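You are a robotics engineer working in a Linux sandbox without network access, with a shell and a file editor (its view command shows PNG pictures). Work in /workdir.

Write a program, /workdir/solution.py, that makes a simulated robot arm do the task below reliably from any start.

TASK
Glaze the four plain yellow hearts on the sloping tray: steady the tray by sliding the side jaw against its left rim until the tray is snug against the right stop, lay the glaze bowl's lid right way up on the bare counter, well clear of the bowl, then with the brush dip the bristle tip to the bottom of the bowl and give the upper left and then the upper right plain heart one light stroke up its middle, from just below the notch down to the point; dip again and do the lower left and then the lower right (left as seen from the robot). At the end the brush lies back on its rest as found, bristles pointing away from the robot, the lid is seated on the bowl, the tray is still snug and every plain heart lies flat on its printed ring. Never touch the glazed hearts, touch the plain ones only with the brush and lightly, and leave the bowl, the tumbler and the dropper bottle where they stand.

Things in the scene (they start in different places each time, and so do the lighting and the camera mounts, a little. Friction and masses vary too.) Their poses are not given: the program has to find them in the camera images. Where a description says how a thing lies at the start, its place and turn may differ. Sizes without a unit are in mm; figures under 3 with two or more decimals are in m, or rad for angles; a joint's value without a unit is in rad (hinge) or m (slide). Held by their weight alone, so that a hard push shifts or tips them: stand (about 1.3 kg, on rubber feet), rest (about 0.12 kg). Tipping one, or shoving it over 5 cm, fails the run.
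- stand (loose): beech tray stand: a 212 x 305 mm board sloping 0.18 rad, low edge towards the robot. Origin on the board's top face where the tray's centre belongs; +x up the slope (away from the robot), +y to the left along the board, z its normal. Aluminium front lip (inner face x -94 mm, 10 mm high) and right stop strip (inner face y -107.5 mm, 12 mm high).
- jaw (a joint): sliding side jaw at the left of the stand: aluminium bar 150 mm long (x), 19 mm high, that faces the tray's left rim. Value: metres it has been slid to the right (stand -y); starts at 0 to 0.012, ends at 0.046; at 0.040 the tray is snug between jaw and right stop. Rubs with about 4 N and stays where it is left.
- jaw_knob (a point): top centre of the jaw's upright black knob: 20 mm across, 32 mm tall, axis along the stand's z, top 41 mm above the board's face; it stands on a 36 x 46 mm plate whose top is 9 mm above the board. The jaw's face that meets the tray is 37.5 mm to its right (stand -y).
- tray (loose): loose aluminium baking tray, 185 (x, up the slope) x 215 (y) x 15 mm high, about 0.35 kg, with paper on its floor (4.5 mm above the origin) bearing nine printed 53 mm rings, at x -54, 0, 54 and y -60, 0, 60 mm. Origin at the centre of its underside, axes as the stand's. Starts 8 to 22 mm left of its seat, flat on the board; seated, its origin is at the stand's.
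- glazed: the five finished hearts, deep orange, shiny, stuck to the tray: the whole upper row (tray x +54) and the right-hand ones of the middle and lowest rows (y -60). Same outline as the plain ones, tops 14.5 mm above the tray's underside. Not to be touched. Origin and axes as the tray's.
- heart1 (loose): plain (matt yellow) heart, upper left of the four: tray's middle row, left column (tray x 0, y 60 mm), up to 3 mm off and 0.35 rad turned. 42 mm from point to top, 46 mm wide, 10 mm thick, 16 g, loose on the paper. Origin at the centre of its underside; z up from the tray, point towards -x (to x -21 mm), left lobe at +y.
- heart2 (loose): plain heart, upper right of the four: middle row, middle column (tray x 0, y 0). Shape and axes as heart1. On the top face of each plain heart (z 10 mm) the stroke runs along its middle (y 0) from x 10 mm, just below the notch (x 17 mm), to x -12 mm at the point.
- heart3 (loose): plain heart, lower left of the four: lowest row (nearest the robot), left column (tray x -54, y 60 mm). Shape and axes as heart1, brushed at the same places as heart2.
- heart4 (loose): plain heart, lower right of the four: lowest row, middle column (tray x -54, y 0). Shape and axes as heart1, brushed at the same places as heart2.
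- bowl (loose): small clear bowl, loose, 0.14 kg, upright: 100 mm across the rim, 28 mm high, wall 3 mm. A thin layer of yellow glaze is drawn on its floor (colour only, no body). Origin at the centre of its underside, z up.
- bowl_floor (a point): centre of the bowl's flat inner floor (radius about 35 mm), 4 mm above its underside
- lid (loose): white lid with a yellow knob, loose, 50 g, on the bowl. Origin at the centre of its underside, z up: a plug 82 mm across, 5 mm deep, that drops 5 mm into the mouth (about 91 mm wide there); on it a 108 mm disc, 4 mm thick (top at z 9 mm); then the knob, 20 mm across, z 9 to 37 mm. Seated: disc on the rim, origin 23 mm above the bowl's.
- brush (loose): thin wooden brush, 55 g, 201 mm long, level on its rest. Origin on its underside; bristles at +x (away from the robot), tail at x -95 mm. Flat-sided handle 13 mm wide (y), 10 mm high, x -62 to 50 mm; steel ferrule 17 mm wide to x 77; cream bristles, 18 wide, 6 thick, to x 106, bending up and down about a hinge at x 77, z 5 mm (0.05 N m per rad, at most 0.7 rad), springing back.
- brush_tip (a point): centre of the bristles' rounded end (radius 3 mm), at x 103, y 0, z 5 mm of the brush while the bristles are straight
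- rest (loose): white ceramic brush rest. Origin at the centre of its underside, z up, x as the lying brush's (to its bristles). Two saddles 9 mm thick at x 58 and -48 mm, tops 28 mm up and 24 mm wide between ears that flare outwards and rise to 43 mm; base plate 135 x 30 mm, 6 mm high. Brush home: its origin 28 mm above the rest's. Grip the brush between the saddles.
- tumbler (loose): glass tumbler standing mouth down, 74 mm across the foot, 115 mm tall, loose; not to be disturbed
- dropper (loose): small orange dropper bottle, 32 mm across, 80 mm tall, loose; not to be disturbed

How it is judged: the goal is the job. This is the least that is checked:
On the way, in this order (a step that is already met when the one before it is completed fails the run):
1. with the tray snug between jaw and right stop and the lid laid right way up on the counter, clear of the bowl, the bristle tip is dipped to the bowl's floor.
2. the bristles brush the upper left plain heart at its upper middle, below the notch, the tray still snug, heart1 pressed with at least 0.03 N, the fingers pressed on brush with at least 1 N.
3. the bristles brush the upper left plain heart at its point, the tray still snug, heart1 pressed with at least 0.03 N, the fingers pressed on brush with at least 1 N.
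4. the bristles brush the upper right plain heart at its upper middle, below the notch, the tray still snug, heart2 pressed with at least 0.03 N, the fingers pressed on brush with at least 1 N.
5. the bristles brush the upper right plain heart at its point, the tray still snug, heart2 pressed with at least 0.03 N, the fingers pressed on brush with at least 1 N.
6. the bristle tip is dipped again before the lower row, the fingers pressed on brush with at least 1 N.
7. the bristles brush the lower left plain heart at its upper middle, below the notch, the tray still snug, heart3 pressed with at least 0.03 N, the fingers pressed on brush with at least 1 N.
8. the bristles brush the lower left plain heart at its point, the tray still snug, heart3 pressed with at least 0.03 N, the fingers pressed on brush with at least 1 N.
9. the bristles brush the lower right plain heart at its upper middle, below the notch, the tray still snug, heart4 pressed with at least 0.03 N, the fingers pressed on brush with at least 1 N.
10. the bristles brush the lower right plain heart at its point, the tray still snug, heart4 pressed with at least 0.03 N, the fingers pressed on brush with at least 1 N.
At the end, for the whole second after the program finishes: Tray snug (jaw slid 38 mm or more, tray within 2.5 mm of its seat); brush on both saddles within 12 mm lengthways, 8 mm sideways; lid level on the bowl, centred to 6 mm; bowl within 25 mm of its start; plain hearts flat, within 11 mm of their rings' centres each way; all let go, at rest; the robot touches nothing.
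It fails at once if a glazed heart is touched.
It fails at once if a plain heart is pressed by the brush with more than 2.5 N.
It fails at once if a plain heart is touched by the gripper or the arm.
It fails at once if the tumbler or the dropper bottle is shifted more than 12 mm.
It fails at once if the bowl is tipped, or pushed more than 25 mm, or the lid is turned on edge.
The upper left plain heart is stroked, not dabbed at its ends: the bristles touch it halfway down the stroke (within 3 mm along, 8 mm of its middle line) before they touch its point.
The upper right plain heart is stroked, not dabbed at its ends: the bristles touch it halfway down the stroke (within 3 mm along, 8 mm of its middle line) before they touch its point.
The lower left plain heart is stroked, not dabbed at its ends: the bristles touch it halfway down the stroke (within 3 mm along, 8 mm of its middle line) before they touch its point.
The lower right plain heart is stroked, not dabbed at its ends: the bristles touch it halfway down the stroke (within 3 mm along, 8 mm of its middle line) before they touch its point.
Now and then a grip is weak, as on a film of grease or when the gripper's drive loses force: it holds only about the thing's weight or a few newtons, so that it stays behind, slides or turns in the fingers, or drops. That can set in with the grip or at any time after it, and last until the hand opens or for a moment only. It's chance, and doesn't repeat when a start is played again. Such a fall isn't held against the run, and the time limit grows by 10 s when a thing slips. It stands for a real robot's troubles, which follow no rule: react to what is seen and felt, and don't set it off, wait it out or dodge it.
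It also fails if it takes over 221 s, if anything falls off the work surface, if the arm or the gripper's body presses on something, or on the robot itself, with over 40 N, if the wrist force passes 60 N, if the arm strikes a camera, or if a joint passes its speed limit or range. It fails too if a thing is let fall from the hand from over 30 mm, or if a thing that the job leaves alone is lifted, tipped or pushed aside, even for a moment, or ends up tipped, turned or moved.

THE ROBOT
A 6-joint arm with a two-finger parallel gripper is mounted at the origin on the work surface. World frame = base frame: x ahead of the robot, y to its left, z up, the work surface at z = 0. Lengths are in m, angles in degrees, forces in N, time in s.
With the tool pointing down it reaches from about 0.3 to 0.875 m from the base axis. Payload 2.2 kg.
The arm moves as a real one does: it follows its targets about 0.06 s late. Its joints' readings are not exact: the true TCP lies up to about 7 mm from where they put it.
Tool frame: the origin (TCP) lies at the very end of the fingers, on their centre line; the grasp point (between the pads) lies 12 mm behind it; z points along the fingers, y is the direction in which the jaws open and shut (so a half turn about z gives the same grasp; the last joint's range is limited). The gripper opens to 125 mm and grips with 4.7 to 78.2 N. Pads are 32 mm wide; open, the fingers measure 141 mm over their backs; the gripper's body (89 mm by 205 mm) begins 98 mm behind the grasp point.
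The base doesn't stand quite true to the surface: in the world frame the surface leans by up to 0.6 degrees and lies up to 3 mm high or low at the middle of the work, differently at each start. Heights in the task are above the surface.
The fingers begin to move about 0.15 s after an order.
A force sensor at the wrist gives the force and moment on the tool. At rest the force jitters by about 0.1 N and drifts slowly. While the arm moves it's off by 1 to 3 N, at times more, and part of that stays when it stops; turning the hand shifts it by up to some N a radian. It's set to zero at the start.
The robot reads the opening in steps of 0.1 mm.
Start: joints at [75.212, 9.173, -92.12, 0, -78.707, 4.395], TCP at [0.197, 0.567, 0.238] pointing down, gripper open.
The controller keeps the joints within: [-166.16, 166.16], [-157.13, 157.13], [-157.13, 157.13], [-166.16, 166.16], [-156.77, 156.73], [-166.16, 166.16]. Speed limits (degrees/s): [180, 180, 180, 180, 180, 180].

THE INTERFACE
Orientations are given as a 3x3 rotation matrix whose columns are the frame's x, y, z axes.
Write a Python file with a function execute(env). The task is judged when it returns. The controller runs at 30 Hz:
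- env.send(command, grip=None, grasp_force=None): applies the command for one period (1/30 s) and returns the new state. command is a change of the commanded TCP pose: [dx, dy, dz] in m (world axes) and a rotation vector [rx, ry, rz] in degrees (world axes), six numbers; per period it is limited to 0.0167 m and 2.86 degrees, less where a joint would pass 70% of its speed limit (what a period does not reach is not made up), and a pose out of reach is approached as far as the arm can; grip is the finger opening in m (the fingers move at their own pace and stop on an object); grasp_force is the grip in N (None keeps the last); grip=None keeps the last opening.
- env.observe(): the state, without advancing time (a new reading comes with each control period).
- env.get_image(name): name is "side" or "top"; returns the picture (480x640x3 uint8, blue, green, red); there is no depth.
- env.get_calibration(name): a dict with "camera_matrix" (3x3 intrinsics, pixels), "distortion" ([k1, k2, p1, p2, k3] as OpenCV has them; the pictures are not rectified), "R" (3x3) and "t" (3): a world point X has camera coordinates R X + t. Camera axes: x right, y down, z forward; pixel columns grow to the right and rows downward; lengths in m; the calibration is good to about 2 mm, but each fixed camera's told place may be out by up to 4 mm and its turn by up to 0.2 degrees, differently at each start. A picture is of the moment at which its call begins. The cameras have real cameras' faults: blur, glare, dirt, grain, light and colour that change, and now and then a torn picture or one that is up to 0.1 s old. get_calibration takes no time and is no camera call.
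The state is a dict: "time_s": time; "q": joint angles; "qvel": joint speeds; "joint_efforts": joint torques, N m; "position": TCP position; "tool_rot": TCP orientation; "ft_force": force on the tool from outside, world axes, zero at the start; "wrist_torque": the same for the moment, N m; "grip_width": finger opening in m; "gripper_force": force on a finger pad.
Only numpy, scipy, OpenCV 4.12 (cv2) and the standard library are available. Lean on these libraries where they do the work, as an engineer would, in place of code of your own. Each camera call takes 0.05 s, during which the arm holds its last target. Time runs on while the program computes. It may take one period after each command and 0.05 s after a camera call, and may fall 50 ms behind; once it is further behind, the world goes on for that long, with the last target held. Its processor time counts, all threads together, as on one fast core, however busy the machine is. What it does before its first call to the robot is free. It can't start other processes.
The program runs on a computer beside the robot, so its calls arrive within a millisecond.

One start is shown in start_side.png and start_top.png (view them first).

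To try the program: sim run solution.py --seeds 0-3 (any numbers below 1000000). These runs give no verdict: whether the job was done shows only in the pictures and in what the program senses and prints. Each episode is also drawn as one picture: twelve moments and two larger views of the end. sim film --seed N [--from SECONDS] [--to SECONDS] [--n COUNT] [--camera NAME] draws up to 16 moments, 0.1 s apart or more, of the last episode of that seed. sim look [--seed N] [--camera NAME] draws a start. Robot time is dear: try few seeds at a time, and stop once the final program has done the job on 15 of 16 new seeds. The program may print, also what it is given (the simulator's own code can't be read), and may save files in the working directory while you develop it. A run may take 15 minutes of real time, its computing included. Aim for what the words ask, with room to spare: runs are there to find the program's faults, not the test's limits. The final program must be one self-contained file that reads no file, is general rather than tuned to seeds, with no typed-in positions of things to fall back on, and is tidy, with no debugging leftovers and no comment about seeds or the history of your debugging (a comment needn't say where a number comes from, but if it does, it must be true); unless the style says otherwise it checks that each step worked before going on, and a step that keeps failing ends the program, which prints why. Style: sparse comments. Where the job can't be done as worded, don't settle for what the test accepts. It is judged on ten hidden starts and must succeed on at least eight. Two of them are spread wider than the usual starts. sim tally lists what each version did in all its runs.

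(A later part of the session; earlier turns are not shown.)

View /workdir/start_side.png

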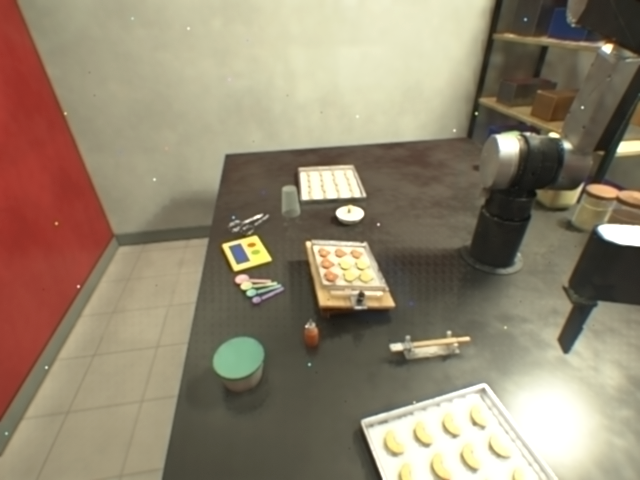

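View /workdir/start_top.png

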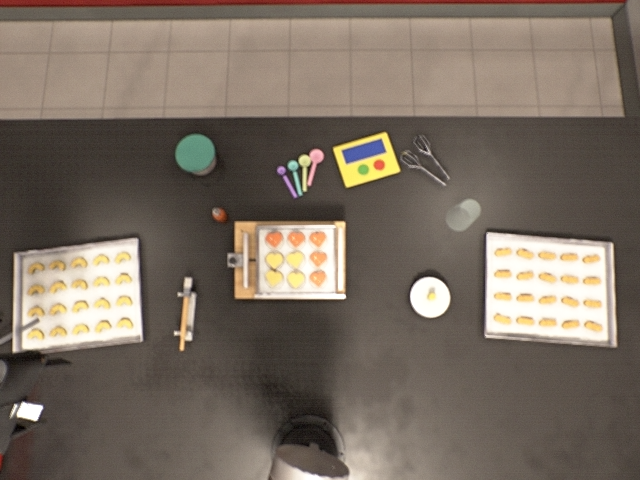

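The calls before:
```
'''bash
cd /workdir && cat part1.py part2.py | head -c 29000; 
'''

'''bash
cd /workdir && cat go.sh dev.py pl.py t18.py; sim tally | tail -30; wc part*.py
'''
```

```text
"""Glaze four hearts: clamp the tray, open the bowl, dip and stroke, put everything back.

Lengths are in mm and angles in rad. Poses are 4x4 matrices in the top camera's version of
the world; the arm is tied to that frame by touch and by looking at the brush it holds.
"""
import cv2
import numpy as np
from numpy.linalg import inv, norm
from scipy.spatial.transform import Rotation

cv2.setNumThreads(1)

SLOPE = 0.18
STAND_HEIGHT = 54.0
HEART_TOP = 14.5
RINGS = [(0, 60, 0), (0, 0, 0), (-54, 60, 0), (-54, 0, 0)]
GLAZED = [(54, 60), (54, 0), (54, -60), (0, -60), (-54, -60)]
JAW_SNUG = 40.0
KNOB_Y = 185.0
LID_SEAT = 23.0
BRUSH_HOME = 28.0
GRIP_X = 8.0
TIP = (103, 0, 5)
UP = np.array([0.0, 0.0, 1.0])


class Failed(Exception):
    """One try at a step went wrong."""


class Slipped(Failed):
    """The thing in the hand has moved or is gone."""


class GaveUp(Exception):
    """A step keeps failing."""


# ---------------------------------------------------------------- geometry

def pose(x=0.0, y=0.0, z=0.0, yaw=0.0, pitch=0.0, roll=0.0):
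    T = np.eye(4)
    T[:3, :3] = Rotation.from_euler("ZYX", [yaw, pitch, roll]).as_matrix()
    T[:3, 3] = x, y, z
    return T


def apply(T, points):
    return np.asarray(points, float) @ T[:3, :3].T + T[:3, 3]


def shifted(T, offset):
    return pose(*offset) @ T


def local(T, other):
    """Position of the pose `other` in the frame T."""
    return (inv(T) @ other)[:3, 3]


def pitch_of(T):
    return np.arctan2(-T[2, 0], T[0, 0])


def circle(x, y, radius, n=20):
    a = np.linspace(0, 2 * np.pi, n, endpoint=False)
    return np.c_[x + radius * np.cos(a), y + radius * np.sin(a)]


def rect(x0, x1, y0, y1):
    return np.array([(x0, y0), (x1, y0), (x1, y1), (x0, y1)], float)


def prism(outline, *heights):
    return np.vstack([np.c_[outline, np.full(len(outline), z)] for z in heights])


def solid(name, outline, z0, z1):
    return [(name + " side", prism(outline, z0, z1)), (name, prism(outline, z1))]


def placed(T, parts):
    return [(name, apply(T, points)) for name, points in parts]


# A model is a list of (colour name, corners of a convex part), painted in order.

def heart_model(name):
    halves = [np.vstack([circle(7.5, s * 9.5, 13.5), [(-21, 0)]]) for s in (1, -1)]
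    return ([(name + " side", prism(h, 4.5, HEART_TOP)) for h in halves]
            + [(name, prism(h, HEART_TOP)) for h in halves])


BOARD = solid("board", rect(-106.5, 106.5, -122, 183), -12, 0)
STOPS = [("stop", prism(rect(-85, 85, -117, -107.5), 0, 12)),
         ("lip", prism(rect(-104, -94, -122, 122), 0, 10))]
TRAY = [("rim", prism(rect(-92.5, 92.5, -107.5, 107.5), 0, 15)),
        ("paper", prism(rect(-87, 87, -102, 102), 6))]
GLAZED_HEARTS = [p for x, y in GLAZED for p in placed(pose(x, y), heart_model("glazed"))]
PLAIN_HEART = heart_model("plain")
JAW = (solid("bar", rect(-75, 75, -37.5, -26), 0, 19) + solid("plate", rect(-18, 18, -26, 20), 3, 9)
       + [("knob", prism(circle(0, 0, 10), 9, 41))])
LID = [("disc", prism(circle(0, 0, 54, 40), 5, 9)), ("knob", prism(circle(0, 0, 10), 9, 37))]
BOWL = [("rim", prism(circle(0, 0, 50, 40), 28)), ("inside", prism(circle(0, 0, 45, 40), 28)),
        ("glaze", prism(circle(0, 0, 35, 40), 5))]
FINGERS = [("finger", prism(rect(-16, 16, s * 6.5, s * 14.5), 0, -110)) for s in (1, -1)]
BRUSH = [("wood", prism(rect(-95, -62, -5, 5), 1, 9)), ("wood", prism(rect(-62, 50, -6.5, 6.5), 0, 10)),
         ("ferrule", prism(rect(50, 77, -8.5, 8.5), 0, 10)), ("bristles", prism(rect(77, 105.5, -9, 9), 2, 8))]
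REST = ([("base", prism(rect(-67.5, 67.5, -15, 15), 0, 6))]
        + [("saddle", prism(rect(x - 4.5, x + 4.5, -14, 14), 6, 28)) for x in (58, -48)]
        + [("ear", np.vstack([prism(rect(x - 4.5, x + 4.5, s * 12, s * 16), 28),
                              prism(rect(x - 4.5, x + 4.5, s * 20, s * 24), 43)]))
           for x in (58, -48) for s in (1, -1)])


def stand_pose(x, y, yaw):
    return pose(x, y, STAND_HEIGHT, yaw, -SLOPE)


def tray_model(hearts):
    return TRAY + GLAZED_HEARTS + [p for x, y, a in hearts for p in placed(pose(x, y, 0, a), PLAIN_HEART)]


def stand_model(x, y, yaw, tray_gap, jaw):
    tray = placed(pose(0, tray_gap), tray_model(RINGS))
    return placed(stand_pose(x, y, yaw), BOARD + STOPS + tray + placed(pose(0, KNOB_Y - jaw), JAW))


# ---------------------------------------------------------------- vision

class Camera:
    def __init__(self, env, name):
        cal = env.get_calibration(name)
        self.env, self.name = env, name
        self.K, self.distortion = np.array(cal["camera_matrix"]), np.array(cal["distortion"])
        self.R, self.t = np.array(cal["R"]), 1000 * np.array(cal["t"])
        self.image = self.backdrop = None

    def shoot(self, frames):
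        """Average several frames, leaving out each pixel's extremes (torn or stale frames)."""
        stack = np.array([self.env.get_image(self.name) for _ in range(frames)])
        total = stack.sum(0, dtype=np.float32) - stack.max(0) - stack.min(0)
        self.image = total / (frames - 2)

    def project(self, points):
        X = points @ self.R.T + self.t
        x, y = X[..., 0] / X[..., 2], X[..., 1] / X[..., 2]
        k1, k2, p1, p2, k3 = self.distortion
        r2 = x * x + y * y
        gain = 1 + r2 * (k1 + r2 * (k2 + r2 * k3))
        u = x * gain + 2 * p1 * x * y + p2 * (r2 + 2 * x * x)
        v = y * gain + 2 * p2 * x * y + p1 * (r2 + 2 * y * y)
        return np.stack([u * self.K[0, 0] + self.K[0, 2], v * self.K[1, 1] + self.K[1, 2]], -1)


def warmth(bgr):
    """How yellow or orange a picture is, whatever the shadows."""
    return 100 * (bgr[..., 2] - bgr[..., 0]) / (bgr.mean(-1) + 40)


class Plan:
    """The counter within reach as seen straight from above, on a level plane at a given height."""
    CELL = 3.0
    GRID = np.stack(np.meshgrid(np.arange(0, 900, CELL), np.arange(-720, 720, CELL), indexing="ij"), -1)

    def __init__(self, camera, height):
        self.bgr = self.sample(camera, camera.image, height)
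        self.light, self.warmth = self.bgr.mean(2), warmth(self.bgr)

    @classmethod
    def sample(cls, camera, image, height):
        uv = camera.project(np.dstack([cls.GRID, np.full(cls.GRID.shape[:2], height)]))
        return cv2.remap(image, uv.astype(np.float32), None, cv2.INTER_LINEAR, borderMode=cv2.BORDER_REPLICATE)

    @classmethod
    def template(cls, parts, shades, half_length, half_width):
        half = (np.array([half_length, half_width]) / cls.CELL).astype(int)
        out = np.zeros(4 * (2 * half + 1), np.float32)
        for name, points in parts:
            cells = (points[:, :2] / cls.CELL + half + 0.5) * 4 - 0.5
            cv2.fillConvexPoly(out, cv2.convexHull(np.rint(cells[:, ::-1]).astype(np.int32)), shades.get(name, 0.0))
        return cv2.GaussianBlur(cv2.resize(out, None, fx=0.25, fy=0.25, interpolation=cv2.INTER_AREA), (0, 0), 0.8)

    @staticmethod
    def match(feature, template, yaw=0.0):
        """Correlation of the template, turned by yaw, about each cell."""
        h, w = feature.shape
        size = (np.abs(pose(yaw=yaw)[:2, :2]) @ (w, h)).astype(int)
        M = cv2.getRotationMatrix2D((w / 2, h / 2), -np.degrees(yaw), 1)
        M[:, 2] += (size - (w, h)) / 2
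        turned = cv2.warpAffine(feature, M, size, borderMode=cv2.BORDER_REFLECT)
        # A faint pattern keeps blank areas from correlating with anything.
        grain = np.indices(turned.shape, np.float32)[1] % 2 * 2
        score = cv2.matchTemplate(turned + grain, template, cv2.TM_CCOEFF_NORMED)
        M[:, 2] -= np.array(template.shape[::-1]) // 2
        return cv2.warpAffine(score, M, (w, h), flags=cv2.INTER_LINEAR | cv2.WARP_INVERSE_MAP)

    @classmethod
    def peak(cls, score):
        at = np.unravel_index(np.argmax(score), score.shape)
        return (score[at], *cls.GRID[at])

    @classmethod
    def distance(cls, point):
        return norm(cls.GRID - np.asarray(point)[:2], axis=2)


class Patch:
    """A piece of one picture to be explained by a model whose colours are fitted as well."""
    FINE = 5

    def __init__(self, camera, parts, focus, margin=4, hidden=(), on_backdrop=False, by_warmth=False):
        self.camera = camera
        self.names = {n: i + 1 for i, n in enumerate(dict.fromkeys(n for n, _ in parts))}
        corners = camera.project(np.vstack([points for _, points in focus]))
        size = np.array(camera.image.shape[1::-1])
        self.origin = np.clip(corners.min(0).astype(int) - margin - 2, 0, size - 8)
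        self.w, self.h = np.clip(corners.max(0).astype(int) + margin + 4, self.origin + 8, size) - self.origin
        window = np.s_[self.origin[1]:self.origin[1] + self.h, self.origin[0]:self.origin[0] + self.w]
        self.mask = self.region(focus, margin) & ~self.region(hidden, 1)
        self.pixels = camera.image[window][self.mask].astype(float)
        if by_warmth:
            self.pixels = 3 * warmth(self.pixels)[:, None]
        rows, cols = np.indices((self.h * self.FINE, self.w * self.FINE)) // self.FINE
        self.bins = (rows * self.w + cols) * (len(self.names) + 1)
        v, u = np.argwhere(self.mask).T / [[self.h], [self.w]] - 0.5
        self.ground = np.c_[u, v, u * u, u * v, v * v]
        if on_backdrop:
            self.ground = np.c_[self.ground, camera.backdrop[window][self.mask] / 255]
        self.weights = np.ones((len(self.pixels), 1))
        self.scale = 1.0

    def region(self, parts, margin):
        mask = np.zeros((self.h, self.w), np.uint8)
        for _, points in parts:
            outline = np.rint(self.camera.project(points) - self.origin).astype(np.int32)
            cv2.fillConvexPoly(mask, cv2.convexHull(outline), 1)
        return cv2.dilate(mask, cv2.getStructuringElement(cv2.MORPH_ELLIPSE, (2 * margin + 1,) * 2)) > 0

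    def coverage(self, parts):
        labels = np.zeros(self.bins.shape, np.uint8)
        uv = self.camera.project(np.vstack([points for _, points in parts]))
        uv = np.rint(((uv - self.origin + 0.5) * self.FINE - 0.5) * 16).astype(np.int32)
        at = 0
        for name, points in parts:
            cv2.fillConvexPoly(labels, cv2.convexHull(uv[at:at + len(points)]), self.names[name], shift=4)
            at += len(points)
        n = len(self.names) + 1
        counts = np.bincount((self.bins + labels).ravel(), minlength=self.h * self.w * n)
        cover = counts.reshape(self.h, self.w, n).astype(np.float32) / self.FINE ** 2
        return cv2.GaussianBlur(cover, (5, 5), 0.8)[self.mask]

    def misfit(self, parts):
        cover = self.coverage(parts)
        A = np.c_[cover, cover[:, :1] * self.ground]
        weighted = A * self.weights
        colours = np.linalg.solve(weighted.T @ A + 1e-3 * np.eye(A.shape[1]), weighted.T @ self.pixels)
        return A @ colours - self.pixels

    def reweigh(self, parts):
        """Discount what the model cannot explain: glare, shadows, things in front."""
        for _ in range(2):
            error = norm(self.misfit(parts), axis=1, keepdims=True)
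            self.scale = np.median(error) + 2
            self.weights = 1 / (1 + (error / (3 * self.scale)) ** 2)

    def residual(self, parts):
        return (self.misfit(parts) * np.sqrt(self.weights)).ravel() / self.scale


def fit(cameras, model, start, steps, focus=None, rounds=3, **options):
    """Adjust a model's parameters until it looks like the pictures; steps are about a third of a pixel.

    The drawn model changes in jumps, which stalls line searches, so this takes plain Gauss-Newton steps.
    """
    values, steps = np.array(start, float), np.array(steps, float)
    for _ in range(rounds):
        parts = model(*values)
        patches = [Patch(c, parts, focus(*values) if focus else parts, **options) for c in cameras]
        for patch in patches:
            patch.reweigh(parts)

        def residual(v):
            drawn = model(*v)
            return np.concatenate([p.residual(drawn) for p in patches])

        for _ in range(3):
            J = np.array([residual(values + d) - residual(values - d) for d in np.diag(steps)]).T / 2
            update = np.linalg.lstsq(J, -residual(values), rcond=None)[0]
            values = values + steps * update / max(1, np.abs(update).max() / 3)
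            if np.abs(update).max() < 0.1:
                break
    return values


def find_stand(top):
    """Stand x, y, yaw, the tray's gap to its seat and the jaw's travel."""
    plan = Plan(top, STAND_HEIGHT + HEART_TOP)
    hearts = plan.template(tray_model(RINGS), {"glazed": 1.0, "plain": 0.7}, 84, 96)
    score, x, y, yaw = max((*plan.peak(plan.match(plan.warmth, hearts, yaw)), yaw)
                           for yaw in np.arange(-0.72, 0.73, 0.06))
    if score < 0.5:
        raise Failed("the tray of hearts is not to be seen")
    x, y, _ = apply(pose(x, y, 0, yaw), (HEART_TOP * SLOPE, -15, 0))
    return fit_stand(top, (x, y, yaw, 15, 6))


def fit_stand(top, start):
    return fit([top], stand_model, start, (1, 1, 0.008, 1, 1))


def fit_hearts(top, tray, hearts):
    """x, y and turn of each plain heart, taken relative to the glazed ones because the light shifts all alike."""
    def around(frame, places, radius):
        return placed(frame, [("", prism(circle(*place[:2], radius), HEART_TOP)) for place in places])

    hearts = list(hearts)
    shift = fit([top], lambda *s: placed(tray @ pose(*s), tray_model(hearts)), (0, 0), (1, 1),
                lambda *s: around(tray @ pose(*s), GLAZED, 23), margin=1, by_warmth=True)
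    seen = tray @ pose(*shift)
    for i in range(len(hearts)):
        hearts[i] = fit([top], lambda *heart: placed(seen, tray_model(hearts[:i] + [heart] + hearts[i + 1:])),
                        hearts[i], (1, 1, 0.08), lambda *heart: around(seen, [heart], 24), margin=2, by_warmth=True)
    return np.array(hearts)


def side_shift(side, parts, **options):
    """How far right and down the side camera sees a model from where the top camera puts it."""
    return fit([side], lambda *shift: placed(pose(*(shift @ side.R[:2])), parts), (0, 0), (1, 1), rounds=4, **options)


def find_lid(top, side, height, allowed):
    """Centre of the lid, supposing its underside is at the given height."""
    disc = Plan.template(LID[:1], {"disc": 1.0}, 63, 63)
    plans = [Plan(camera, height + 8) for camera in (top, side)]
    above, aside = (plan.match(plan.bgr.max(2), disc) for plan in plans)
    blue, green, red = cv2.split(cv2.blur(plans[0].bgr, (15, 15)))
    tint = (np.abs(green - red) + np.abs(green - blue)) / (green + 20)
    score, x, y = Plan.peak((above + 0.4 * cv2.dilate(aside, np.ones((7, 15))) - 0.5 * tint) * allowed)
    if score < 0.6:
        raise Failed("the lid is not to be seen")
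    return fit([top], lambda x, y: placed(pose(x, y, height), LID), (x, y), (1, 1), rounds=6)


def fit_bowl(top, near):
    return fit([top], lambda x, y: placed(pose(x, y), BOWL), near, (1, 1), rounds=6, margin=3)


def resting_model(x, y, yaw):
    return placed(pose(x, y, 0, yaw), REST) + placed(pose(x, y, BRUSH_HOME, yaw), BRUSH)


def find_rest(top, side, allowed):
    """x, y and yaw of the rest with the brush on it."""
    shape = Plan.template(BRUSH, {"wood": 0.8, "ferrule": 0.7, "bristles": 1.0}, 120, 21)
    wood = Plan.template(BRUSH, {"wood": 1.0, "bristles": 0.1}, 120, 21)
    plans = [Plan(camera, BRUSH_HOME + 5) for camera in (top, side)]
    found = []
    for yaw in np.arange(-0.9, 0.91, 0.075):
        above, aside = (p.match(p.light, shape, yaw) + p.match(cv2.blur(p.warmth, (3, 3)), wood, yaw) for p in plans)
        found.append((*Plan.peak((above + cv2.dilate(aside, np.ones((5, 7)))) * allowed / 4), yaw))
    score, *place = max(found)
    if score < 0.3:
        raise Failed("the brush is not to be seen")
    return fit([top], resting_model, place, (1, 1, 0.01))


def bare_counter(top, radius, allowed, wish):
    """The place nearest to the wished one with nothing on the counter within the radius."""
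    bgr = cv2.GaussianBlur(Plan(top, 0).bgr, (0, 0), 1.3)
    edges = cv2.morphologyEx(bgr, cv2.MORPH_GRADIENT, np.ones((3, 3))).max(2) > 24
    room = cv2.distanceTransform((~edges).astype(np.uint8), cv2.DIST_L2, 5) * Plan.CELL
    reach = Plan.distance((0, 0))
    allowed = allowed & (reach > 340) & (reach < 700) & (Plan.GRID[..., 0] > 200)
    glare = cv2.dilate(bgr.min(2), np.ones((35, 35)))
    cost = Plan.distance(wish) + 8 * np.maximum(radius - room, 0) + 4 * np.maximum(glare - 215, 0)
    return np.array(Plan.peak(np.where(allowed, -cost, -np.inf))[1:])


def change(camera):
    """The picture less its backdrop."""
    gain = np.median((camera.image[::8, ::8] + 8) / (camera.backdrop[::8, ::8] + 8), axis=(0, 1))
    return cv2.GaussianBlur(camera.image - np.minimum(camera.backdrop * gain, 255), (0, 0), 0.7)


def brush_evidence(camera, difference, poses, hidden=()):
    """For each pose, how strongly a thin line of the brush's length shows there in a difference picture."""
    xs = np.r_[np.linspace(-90, 100, 24), -112, -103, 114, 123]
    axis = np.c_[xs, 0 * xs, 0 * xs + 5, 0 * xs + 1]
    uv = camera.project((poses @ axis.T).transpose(0, 2, 1)[..., :3]).astype(np.float32)
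    along = uv[:, -1:] - uv[:, :1]
    across = 5.5 * along[..., ::-1] * np.float32([1, -1]) / norm(along, axis=2, keepdims=True)
    middle, left, right = (cv2.remap(difference, uv + s * across, None, cv2.INTER_LINEAR) for s in (0, 1, -1))
    ridge = np.maximum(((middle - left) * (middle - right)).sum(2), 0) ** 0.25
    if hidden:
        seen = np.ones(difference.shape[:2], np.uint8)
        outline = cv2.convexHull(camera.project(np.vstack([points for _, points in hidden])).astype(np.int32))
        cv2.fillConvexPoly(seen, outline, 0)
        ridge *= cv2.remap(cv2.erode(seen, np.ones((5, 5))), uv, None, cv2.INTER_NEAREST)
    return ridge[:, :24].mean(1) - 0.2 * ridge[:, 24:].mean(1)


def end_contrast(top, brush):
    """How much the tail and the bristles, which overhang the rest, stand out from the counter."""
    points = [[(x, y, 5) for x in (-89, -82, 88, 97)] for y in (-22, 0, 22)]
    uv = top.project(apply(brush, points)).astype(np.float32)
    right, middle, left = cv2.remap(top.image, uv, None, cv2.INTER_LINEAR)
    return norm(middle - (left + right) / 2, axis=1).mean()


def about_grip(x, z, pitch):
    """A shift of the brush between the pads and a turn about the place where it is gripped."""
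    return pose(GRIP_X + x, 0, 5 + z, 0, pitch) @ pose(-GRIP_X, 0, -5)


SLIPS = np.array([(x, z, pitch) for x in range(-24, 25, 4) for z in range(-18, 19, 3)
                  for pitch in np.arange(-1.5, 1.01, 0.05)])
SLIP_POSES = np.array([about_grip(*slip) for slip in SLIPS])


def likeliest_slip(side, tool, brush, doubt):
    """Coarse search; a large slip must look better than a small one by the factor `doubt`."""
    evidence = brush_evidence(side, change(side), brush @ SLIP_POSES, placed(tool, FINGERS))
    small = (np.abs(SLIPS) < (5, 10, 0.06)).all(1)
    return SLIPS[np.argmax(evidence * np.where(small, doubt, 1.0))]


def see_held_brush(side, tool, brush):
    """How the brush lies relative to where it is expected, as arguments of about_grip."""
    return fit([side], lambda *slip: placed(brush @ about_grip(*slip), BRUSH), likeliest_slip(side, tool, brush, 1.15),
               (1, 1, 0.015), hidden=placed(tool, FINGERS), on_backdrop=True)


def find_fallen_brush(top, side, home):
    """Pose of a brush that has left its rest and lies somewhere else."""
    differences = [change(top), change(side)]
    for camera, difference in zip((top, side), differences):
        gone = cv2.convexHull(camera.project(apply(home, prism(rect(-100, 111, -12, 12), -2, 12))).astype(np.int32))
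        cv2.fillConvexPoly(difference, gone, (0, 0, 0))
    strength = Plan.sample(top, norm(differences[0], axis=2), 25)
    strength = strength - cv2.blur(strength, (15, 15))
    cells = Plan.GRID.reshape(-1, 2)[np.argsort(strength, axis=None)[-1200:]]
    found = []
    for yaw in np.arange(-np.pi / 2, np.pi / 2, 0.06):
        poses = np.tile(pose(0, 0, 20, yaw), (len(cells), 1, 1))
        poses[:, :2, 3] = cells
        evidence = brush_evidence(top, differences[0], poses)
        found.append((evidence.max(), *cells[np.argmax(evidence)], yaw))
    score, x, y, yaw = max(found)
    if score < 2.5:
        raise Failed("the fallen brush is not to be seen")

    ray = np.array([x, y, 20]) + top.R.T @ top.t
    guesses = [(*(np.array([x, y, 20]) + ray * (z - 20) / ray[2]), yaw + turn, pitch)
               for z in range(-3, 100, 3) for pitch in np.arange(-0.5, 0.51, 0.05) for turn in (-0.04, 0, 0.04)]
    poses = np.array([pose(*guess) for guess in guesses])
    x, y, z, yaw, pitch = guesses[np.argmax(sum(brush_evidence(c, d, poses) for c, d in zip((top, side), differences)))]

    def model(*place):
        return placed(pose(*place), BRUSH)

    def misfit(place):
        region = model(x, y, z, yaw, pitch)
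        return sum(np.log(norm(Patch(c, region, region, on_backdrop=True).misfit(model(*place)))) for c in (top, side))

    starts = [(x, y, z, yaw, pitch), (*apply(pose(x, y, z, yaw, pitch), (11, 0, 0)), yaw + np.pi, -pitch)]
    fits = [fit([top, side], model, start, (1, 1, 1, 0.01, 0.015), on_backdrop=True) for start in starts]
    x, y, z, yaw, pitch = min(fits, key=misfit)
    return pose(x, y, 0, yaw) if z < 6 else pose(x, y, z, yaw, pitch)
```

```text
cd /workdir; cat part1.py part2.py part3.py part4.py > solution.py; cat solution.py $2 dev.py > x.py; sim run x.py --seeds $1 > log; python3 ren.py log; cat log >> alllogs; grep -v -e '^ *$' -e 'data/r_' -e 'printed:' -e drawn log

import pickle as _pk, time as _tm, traceback as _tb, sys as _sys
np.set_printoptions(precision=2,suppress=True,linewidth=200)
_execute=execute;_G={}
class _Rec:
    def __init__(s,env): s.e=env;s.L=[];s.S=[]
    def __getattr__(s,k): return getattr(s.e,k)
    def send(s,*a,**k):
        j=_G.get('j')
        if j and 'DROP' in globals():
            if 'n' not in _G and j.arm.held_width and DROP(j,j.arm,j.arm.pose[:3,3]): _G['n']=14;print(_T(),'INJECT',j.arm.pose[:3,3])
            if _G.get('n',0)>0: _G['n']-=1;k['grip']=j.arm.state['grip_width']+.002 if _G['n']>11 else (.026 if j.arm.force==25 else .018)
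        r=s.e.send(*a,**k);s.L.append(r);return r
def _snap(j,tag,top=True,**k):
    _G['r'].S.append(dict(tag=tag,t=j.arm.state['time_s'],top=j.top.image.astype(np.uint8) if top else None,side=j.side.image.astype(np.uint8),pose=j.arm.pose,side_t=j.side.t.copy(),**k))
def _spy(cls,name,fn):
    f=getattr(cls,name) if cls else globals()[name]
    def g(*a,**k):
        r=f(*a,**k);fn(r,*a);return r
    setattr(cls,name,g) if cls else globals().__setitem__(name,g)
_T=lambda:'%.1f'%(_G['r'].L[-1]['time_s'] if _G['r'].L else 0)
_A=lambda x:np.array(x,float)
_spy(Job,'look',lambda r,j:(_G.update(j=j),_snap(j,'look')))
_spy(Job,'survey',lambda r,j:print(_T(),'stand',j.stand,'lid',j.lid,'rest',j.rest,'place',j.lid_place))
_spy(Job,'push_jaw',lambda r,*a:print(_T(),'stopped',r))
_spy(Job,'steady_tray',lambda r,j:print(_T(),'stand',j.stand,'off',j.offsets['stand'],'hearts',(j.hearts-RINGS).ravel()))
_spy(Job,'see_lid',lambda r,j:print(_T(),'lid',j.lid,'bowl',j.bowl,'off',j.offsets.get('bowl'),j.lid_settled))
_spy(Job,'pick_brush',lambda r,j,*a:print(_T(),'picked',j.arm.offset,_A(a[1:])))
def _h(r,side,tool,brush):
    _snap(_G['j'],'held',False,brush=brush,slip=r);_G.setdefault('sl',[]).append('%s:%s'%(_T(),(r*[1,1,57.3]).round(1)))
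_spy(None,'see_held_brush',_h)
def _b(r,arm,d,*a):
    j=_G['j'];tip=apply(arm.target@j.hold,TIP);h=tip[2]-7 if d[2]==-1 else apply(inv(j.tray),tip)[2]-17.5
    print(_T(),'bend',r and round(r,1),'surface err',r and round(h+r,1),' '.join(_G.pop('sl',[])))
_spy(Arm,'bend_bristles',_b)
def _ch(r,j):
    l=_sys._getframe(2).f_locals
    if 'drag' in l: print('      drag %.3f'%l['drag'],'Fn %.2f'%l['press'])
_mv=Arm.move
def _move(arm,goal,speed=420.):
    f=_sys._getframe(1)
    if f.f_code.co_name=='stroke' and DEVLOOK:
        j=_G['j'];j.top.shoot(3);j.side.shoot(3);_snap(j,'hover',brush=arm.pose@j.hold,face=f.f_locals['face'])
    return _mv(arm,goal,speed)
Arm.move=_move;DEVLOOK=False
def _w(r,arm,t):
    l=_sys._getframe(2).f_locals
    if 'felt' in l and t==0.3:
        _G['w']=_G.get('w',0)+1
        if _G['w']%2==0:
            d=l['felt'][len(l['felt'])*3//5:].mean(0)-(r+l['free'])/2;print('      drag %.3f Fn %.2f'%(-d[3:]@l['across'],d[:3]@l['normal']))
_spy(Arm,'wait',_w)
_spy(Job,'return_brush',lambda r,j:print(_T(),'returned',' '.join(_G.pop('sl',[]))))
def _ct(r,j): print('end hearts moved',(fit_hearts(j.top,j.tray,j.hearts)-j.hearts).ravel(),'stand',fit_stand(j.top,j.stand)-j.stand,'rest',fit([j.top],resting_model,j.rest,(1,1,.01))-j.rest)
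_spy(Job,'check_tray',_ct)
def _ws(r,top,b):
    l=_sys._getframe(2).f_locals
    if 'seen' in l: print(_T(),'seen',l['seen']-np.r_[_G['j'].rest[:2],0,0,0],'contrast %.2f'%(r/_G['j'].contrast))
_spy(None,'end_contrast',_ws)
_spy(Job,'best_view',lambda r,j:print('view',r[:3,3]-j.tray[:3,3]))
_spy(Job,'lay_on_rest',lambda r,j:print(_T(),'laid',r,j.brush_is_home))
def execute(env):
    r=_G['r']=_Rec(env);f='/workdir/data/r_%d.pkl'%(_tm.time()*1000)
    cal=dict(top_cal=env.get_calibration('top'),side_cal=env.get_calibration('side'))
    try: _execute(r)
    except Exception: print(_tb.format_exc())
    finally:
        print(' '.join(_G.pop('sl',[])))
        q=np.array([s['q'] for s in r.L]);print('q3 min %.0f q6 %.0f %.0f'%(q[:,2].min(),q[:,5].min(),q[:,5].max()))
        print(f)
        _pk.dump(dict(L=r.L,S=r.S,**cal),open(f,'wb'))
import pickle,sys,numpy as np
from plot import plot
rows=[]
t0,t1=float(sys.argv[1]),float(sys.argv[2])
for n in sys.argv[3:]:
    d=pickle.load(open(f'data/run{n}.pkl','rb'));L=d['L'];T=np.array([s['time_s'] for s in L]);t=np.arange(t0,t1,1/30);k=np.clip(np.searchsorted(T,t),0,len(T)-1)
    g=lambda q:np.array([L[i][q] for i in k]);p=g('position')*1e3
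    rows+=[('pos',p-np.median(p,0)),('F',g('ft_force')),('T',g('wrist_torque')-np.median(g('wrist_torque'),0)),('w,f',np.c_[np.minimum(g('grip_width')*1e3,50),g('gripper_force')])]
    print([(s['tag'],round(s['t'],1)) for s in d['S']])
plot('pics/a.png',t,rows)
import pickle,numpy as np
np.set_printoptions(precision=2,suppress=True,linewidth=190)
for n in (14,18,37):
    L=pickle.load(open(f'data/run{n}.pkl','rb'))['L']
    k=next(i for i in range(1,len(L)) if L[i]['time_s']>38 and L[i]['gripper_force']<20 and L[i-1]['gripper_force']>20)
    print(n)
    for s in L[k-9:k+22]: print(round(s['time_s'],2),s['position']*1e3,s['ft_force'],s['wrist_torque'],round(s['grip_width']*1e3,1),round(s['gripper_force'],3))
versions 1-7: 25 runs
version 8, x.py: 4 runs, on seeds 0-3; peak wrist force 25 N, highest fall 0 mm, largest shift of a thing to be left alone 0 mm
version 9, x.py: 4 runs, on seeds 3-6; peak wrist force 25 N, highest fall 0 mm, largest shift of a thing to be left alone 0 mm
version 10, x_A.py: 1 runs, on seeds 7; peak wrist force 24 N, highest fall 30 mm, largest shift of a thing to be left alone 0 mm
version 11, x_B.py: 1 runs, on seeds 8; peak wrist force 26 N, highest fall 21 mm, largest shift of a thing to be left alone 0 mm
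version 12, x_C.py: 1 runs, on seeds 10; peak wrist force 24 N, highest fall 38 mm, largest shift of a thing to be left alone 0 mm
version 13, x_D.py: 1 runs, on seeds 11; peak wrist force 25 N, highest fall 1 mm, largest shift of a thing to be left alone 0 mm
version 14, probe.py: 32 runs, on seeds 12-43; peak wrist force 1 N, highest fall 0 mm, largest shift of a thing to be left alone 0 mm
version 15, x_E.py: 1 runs, on seeds 8; peak wrist force 26 N, highest fall 0 mm, largest shift of a thing to be left alone 0 mm
version 16, x_D.py: 1 runs, on seeds 11; peak wrist force 25 N, highest fall 0 mm, largest shift of a thing to be left alone 0 mm
version 17, x_A.py: 1 runs, on seeds 7; peak wrist force 25 N, highest fall 18 mm, largest shift of a thing to be left alone 0 mm
version 18, x_B.py: 1 runs, on seeds 18; peak wrist force 24 N, highest fall 20 mm, largest shift of a thing to be left alone 8 mm
version 19, x.py: 4 runs, on seeds 12,14,18,37; peak wrist force 26 N, highest fall 0 mm, largest shift of a thing to be left alone 0 mm
The program as it stands hasn't run.
  293  1580 12306 part1.py
  176  1193  9048 part2.py
  177   808  7264 part3.py
  475  2300 20857 part4.py
   79   110  4974 part4x.py
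 1200  5991 54449 total
```

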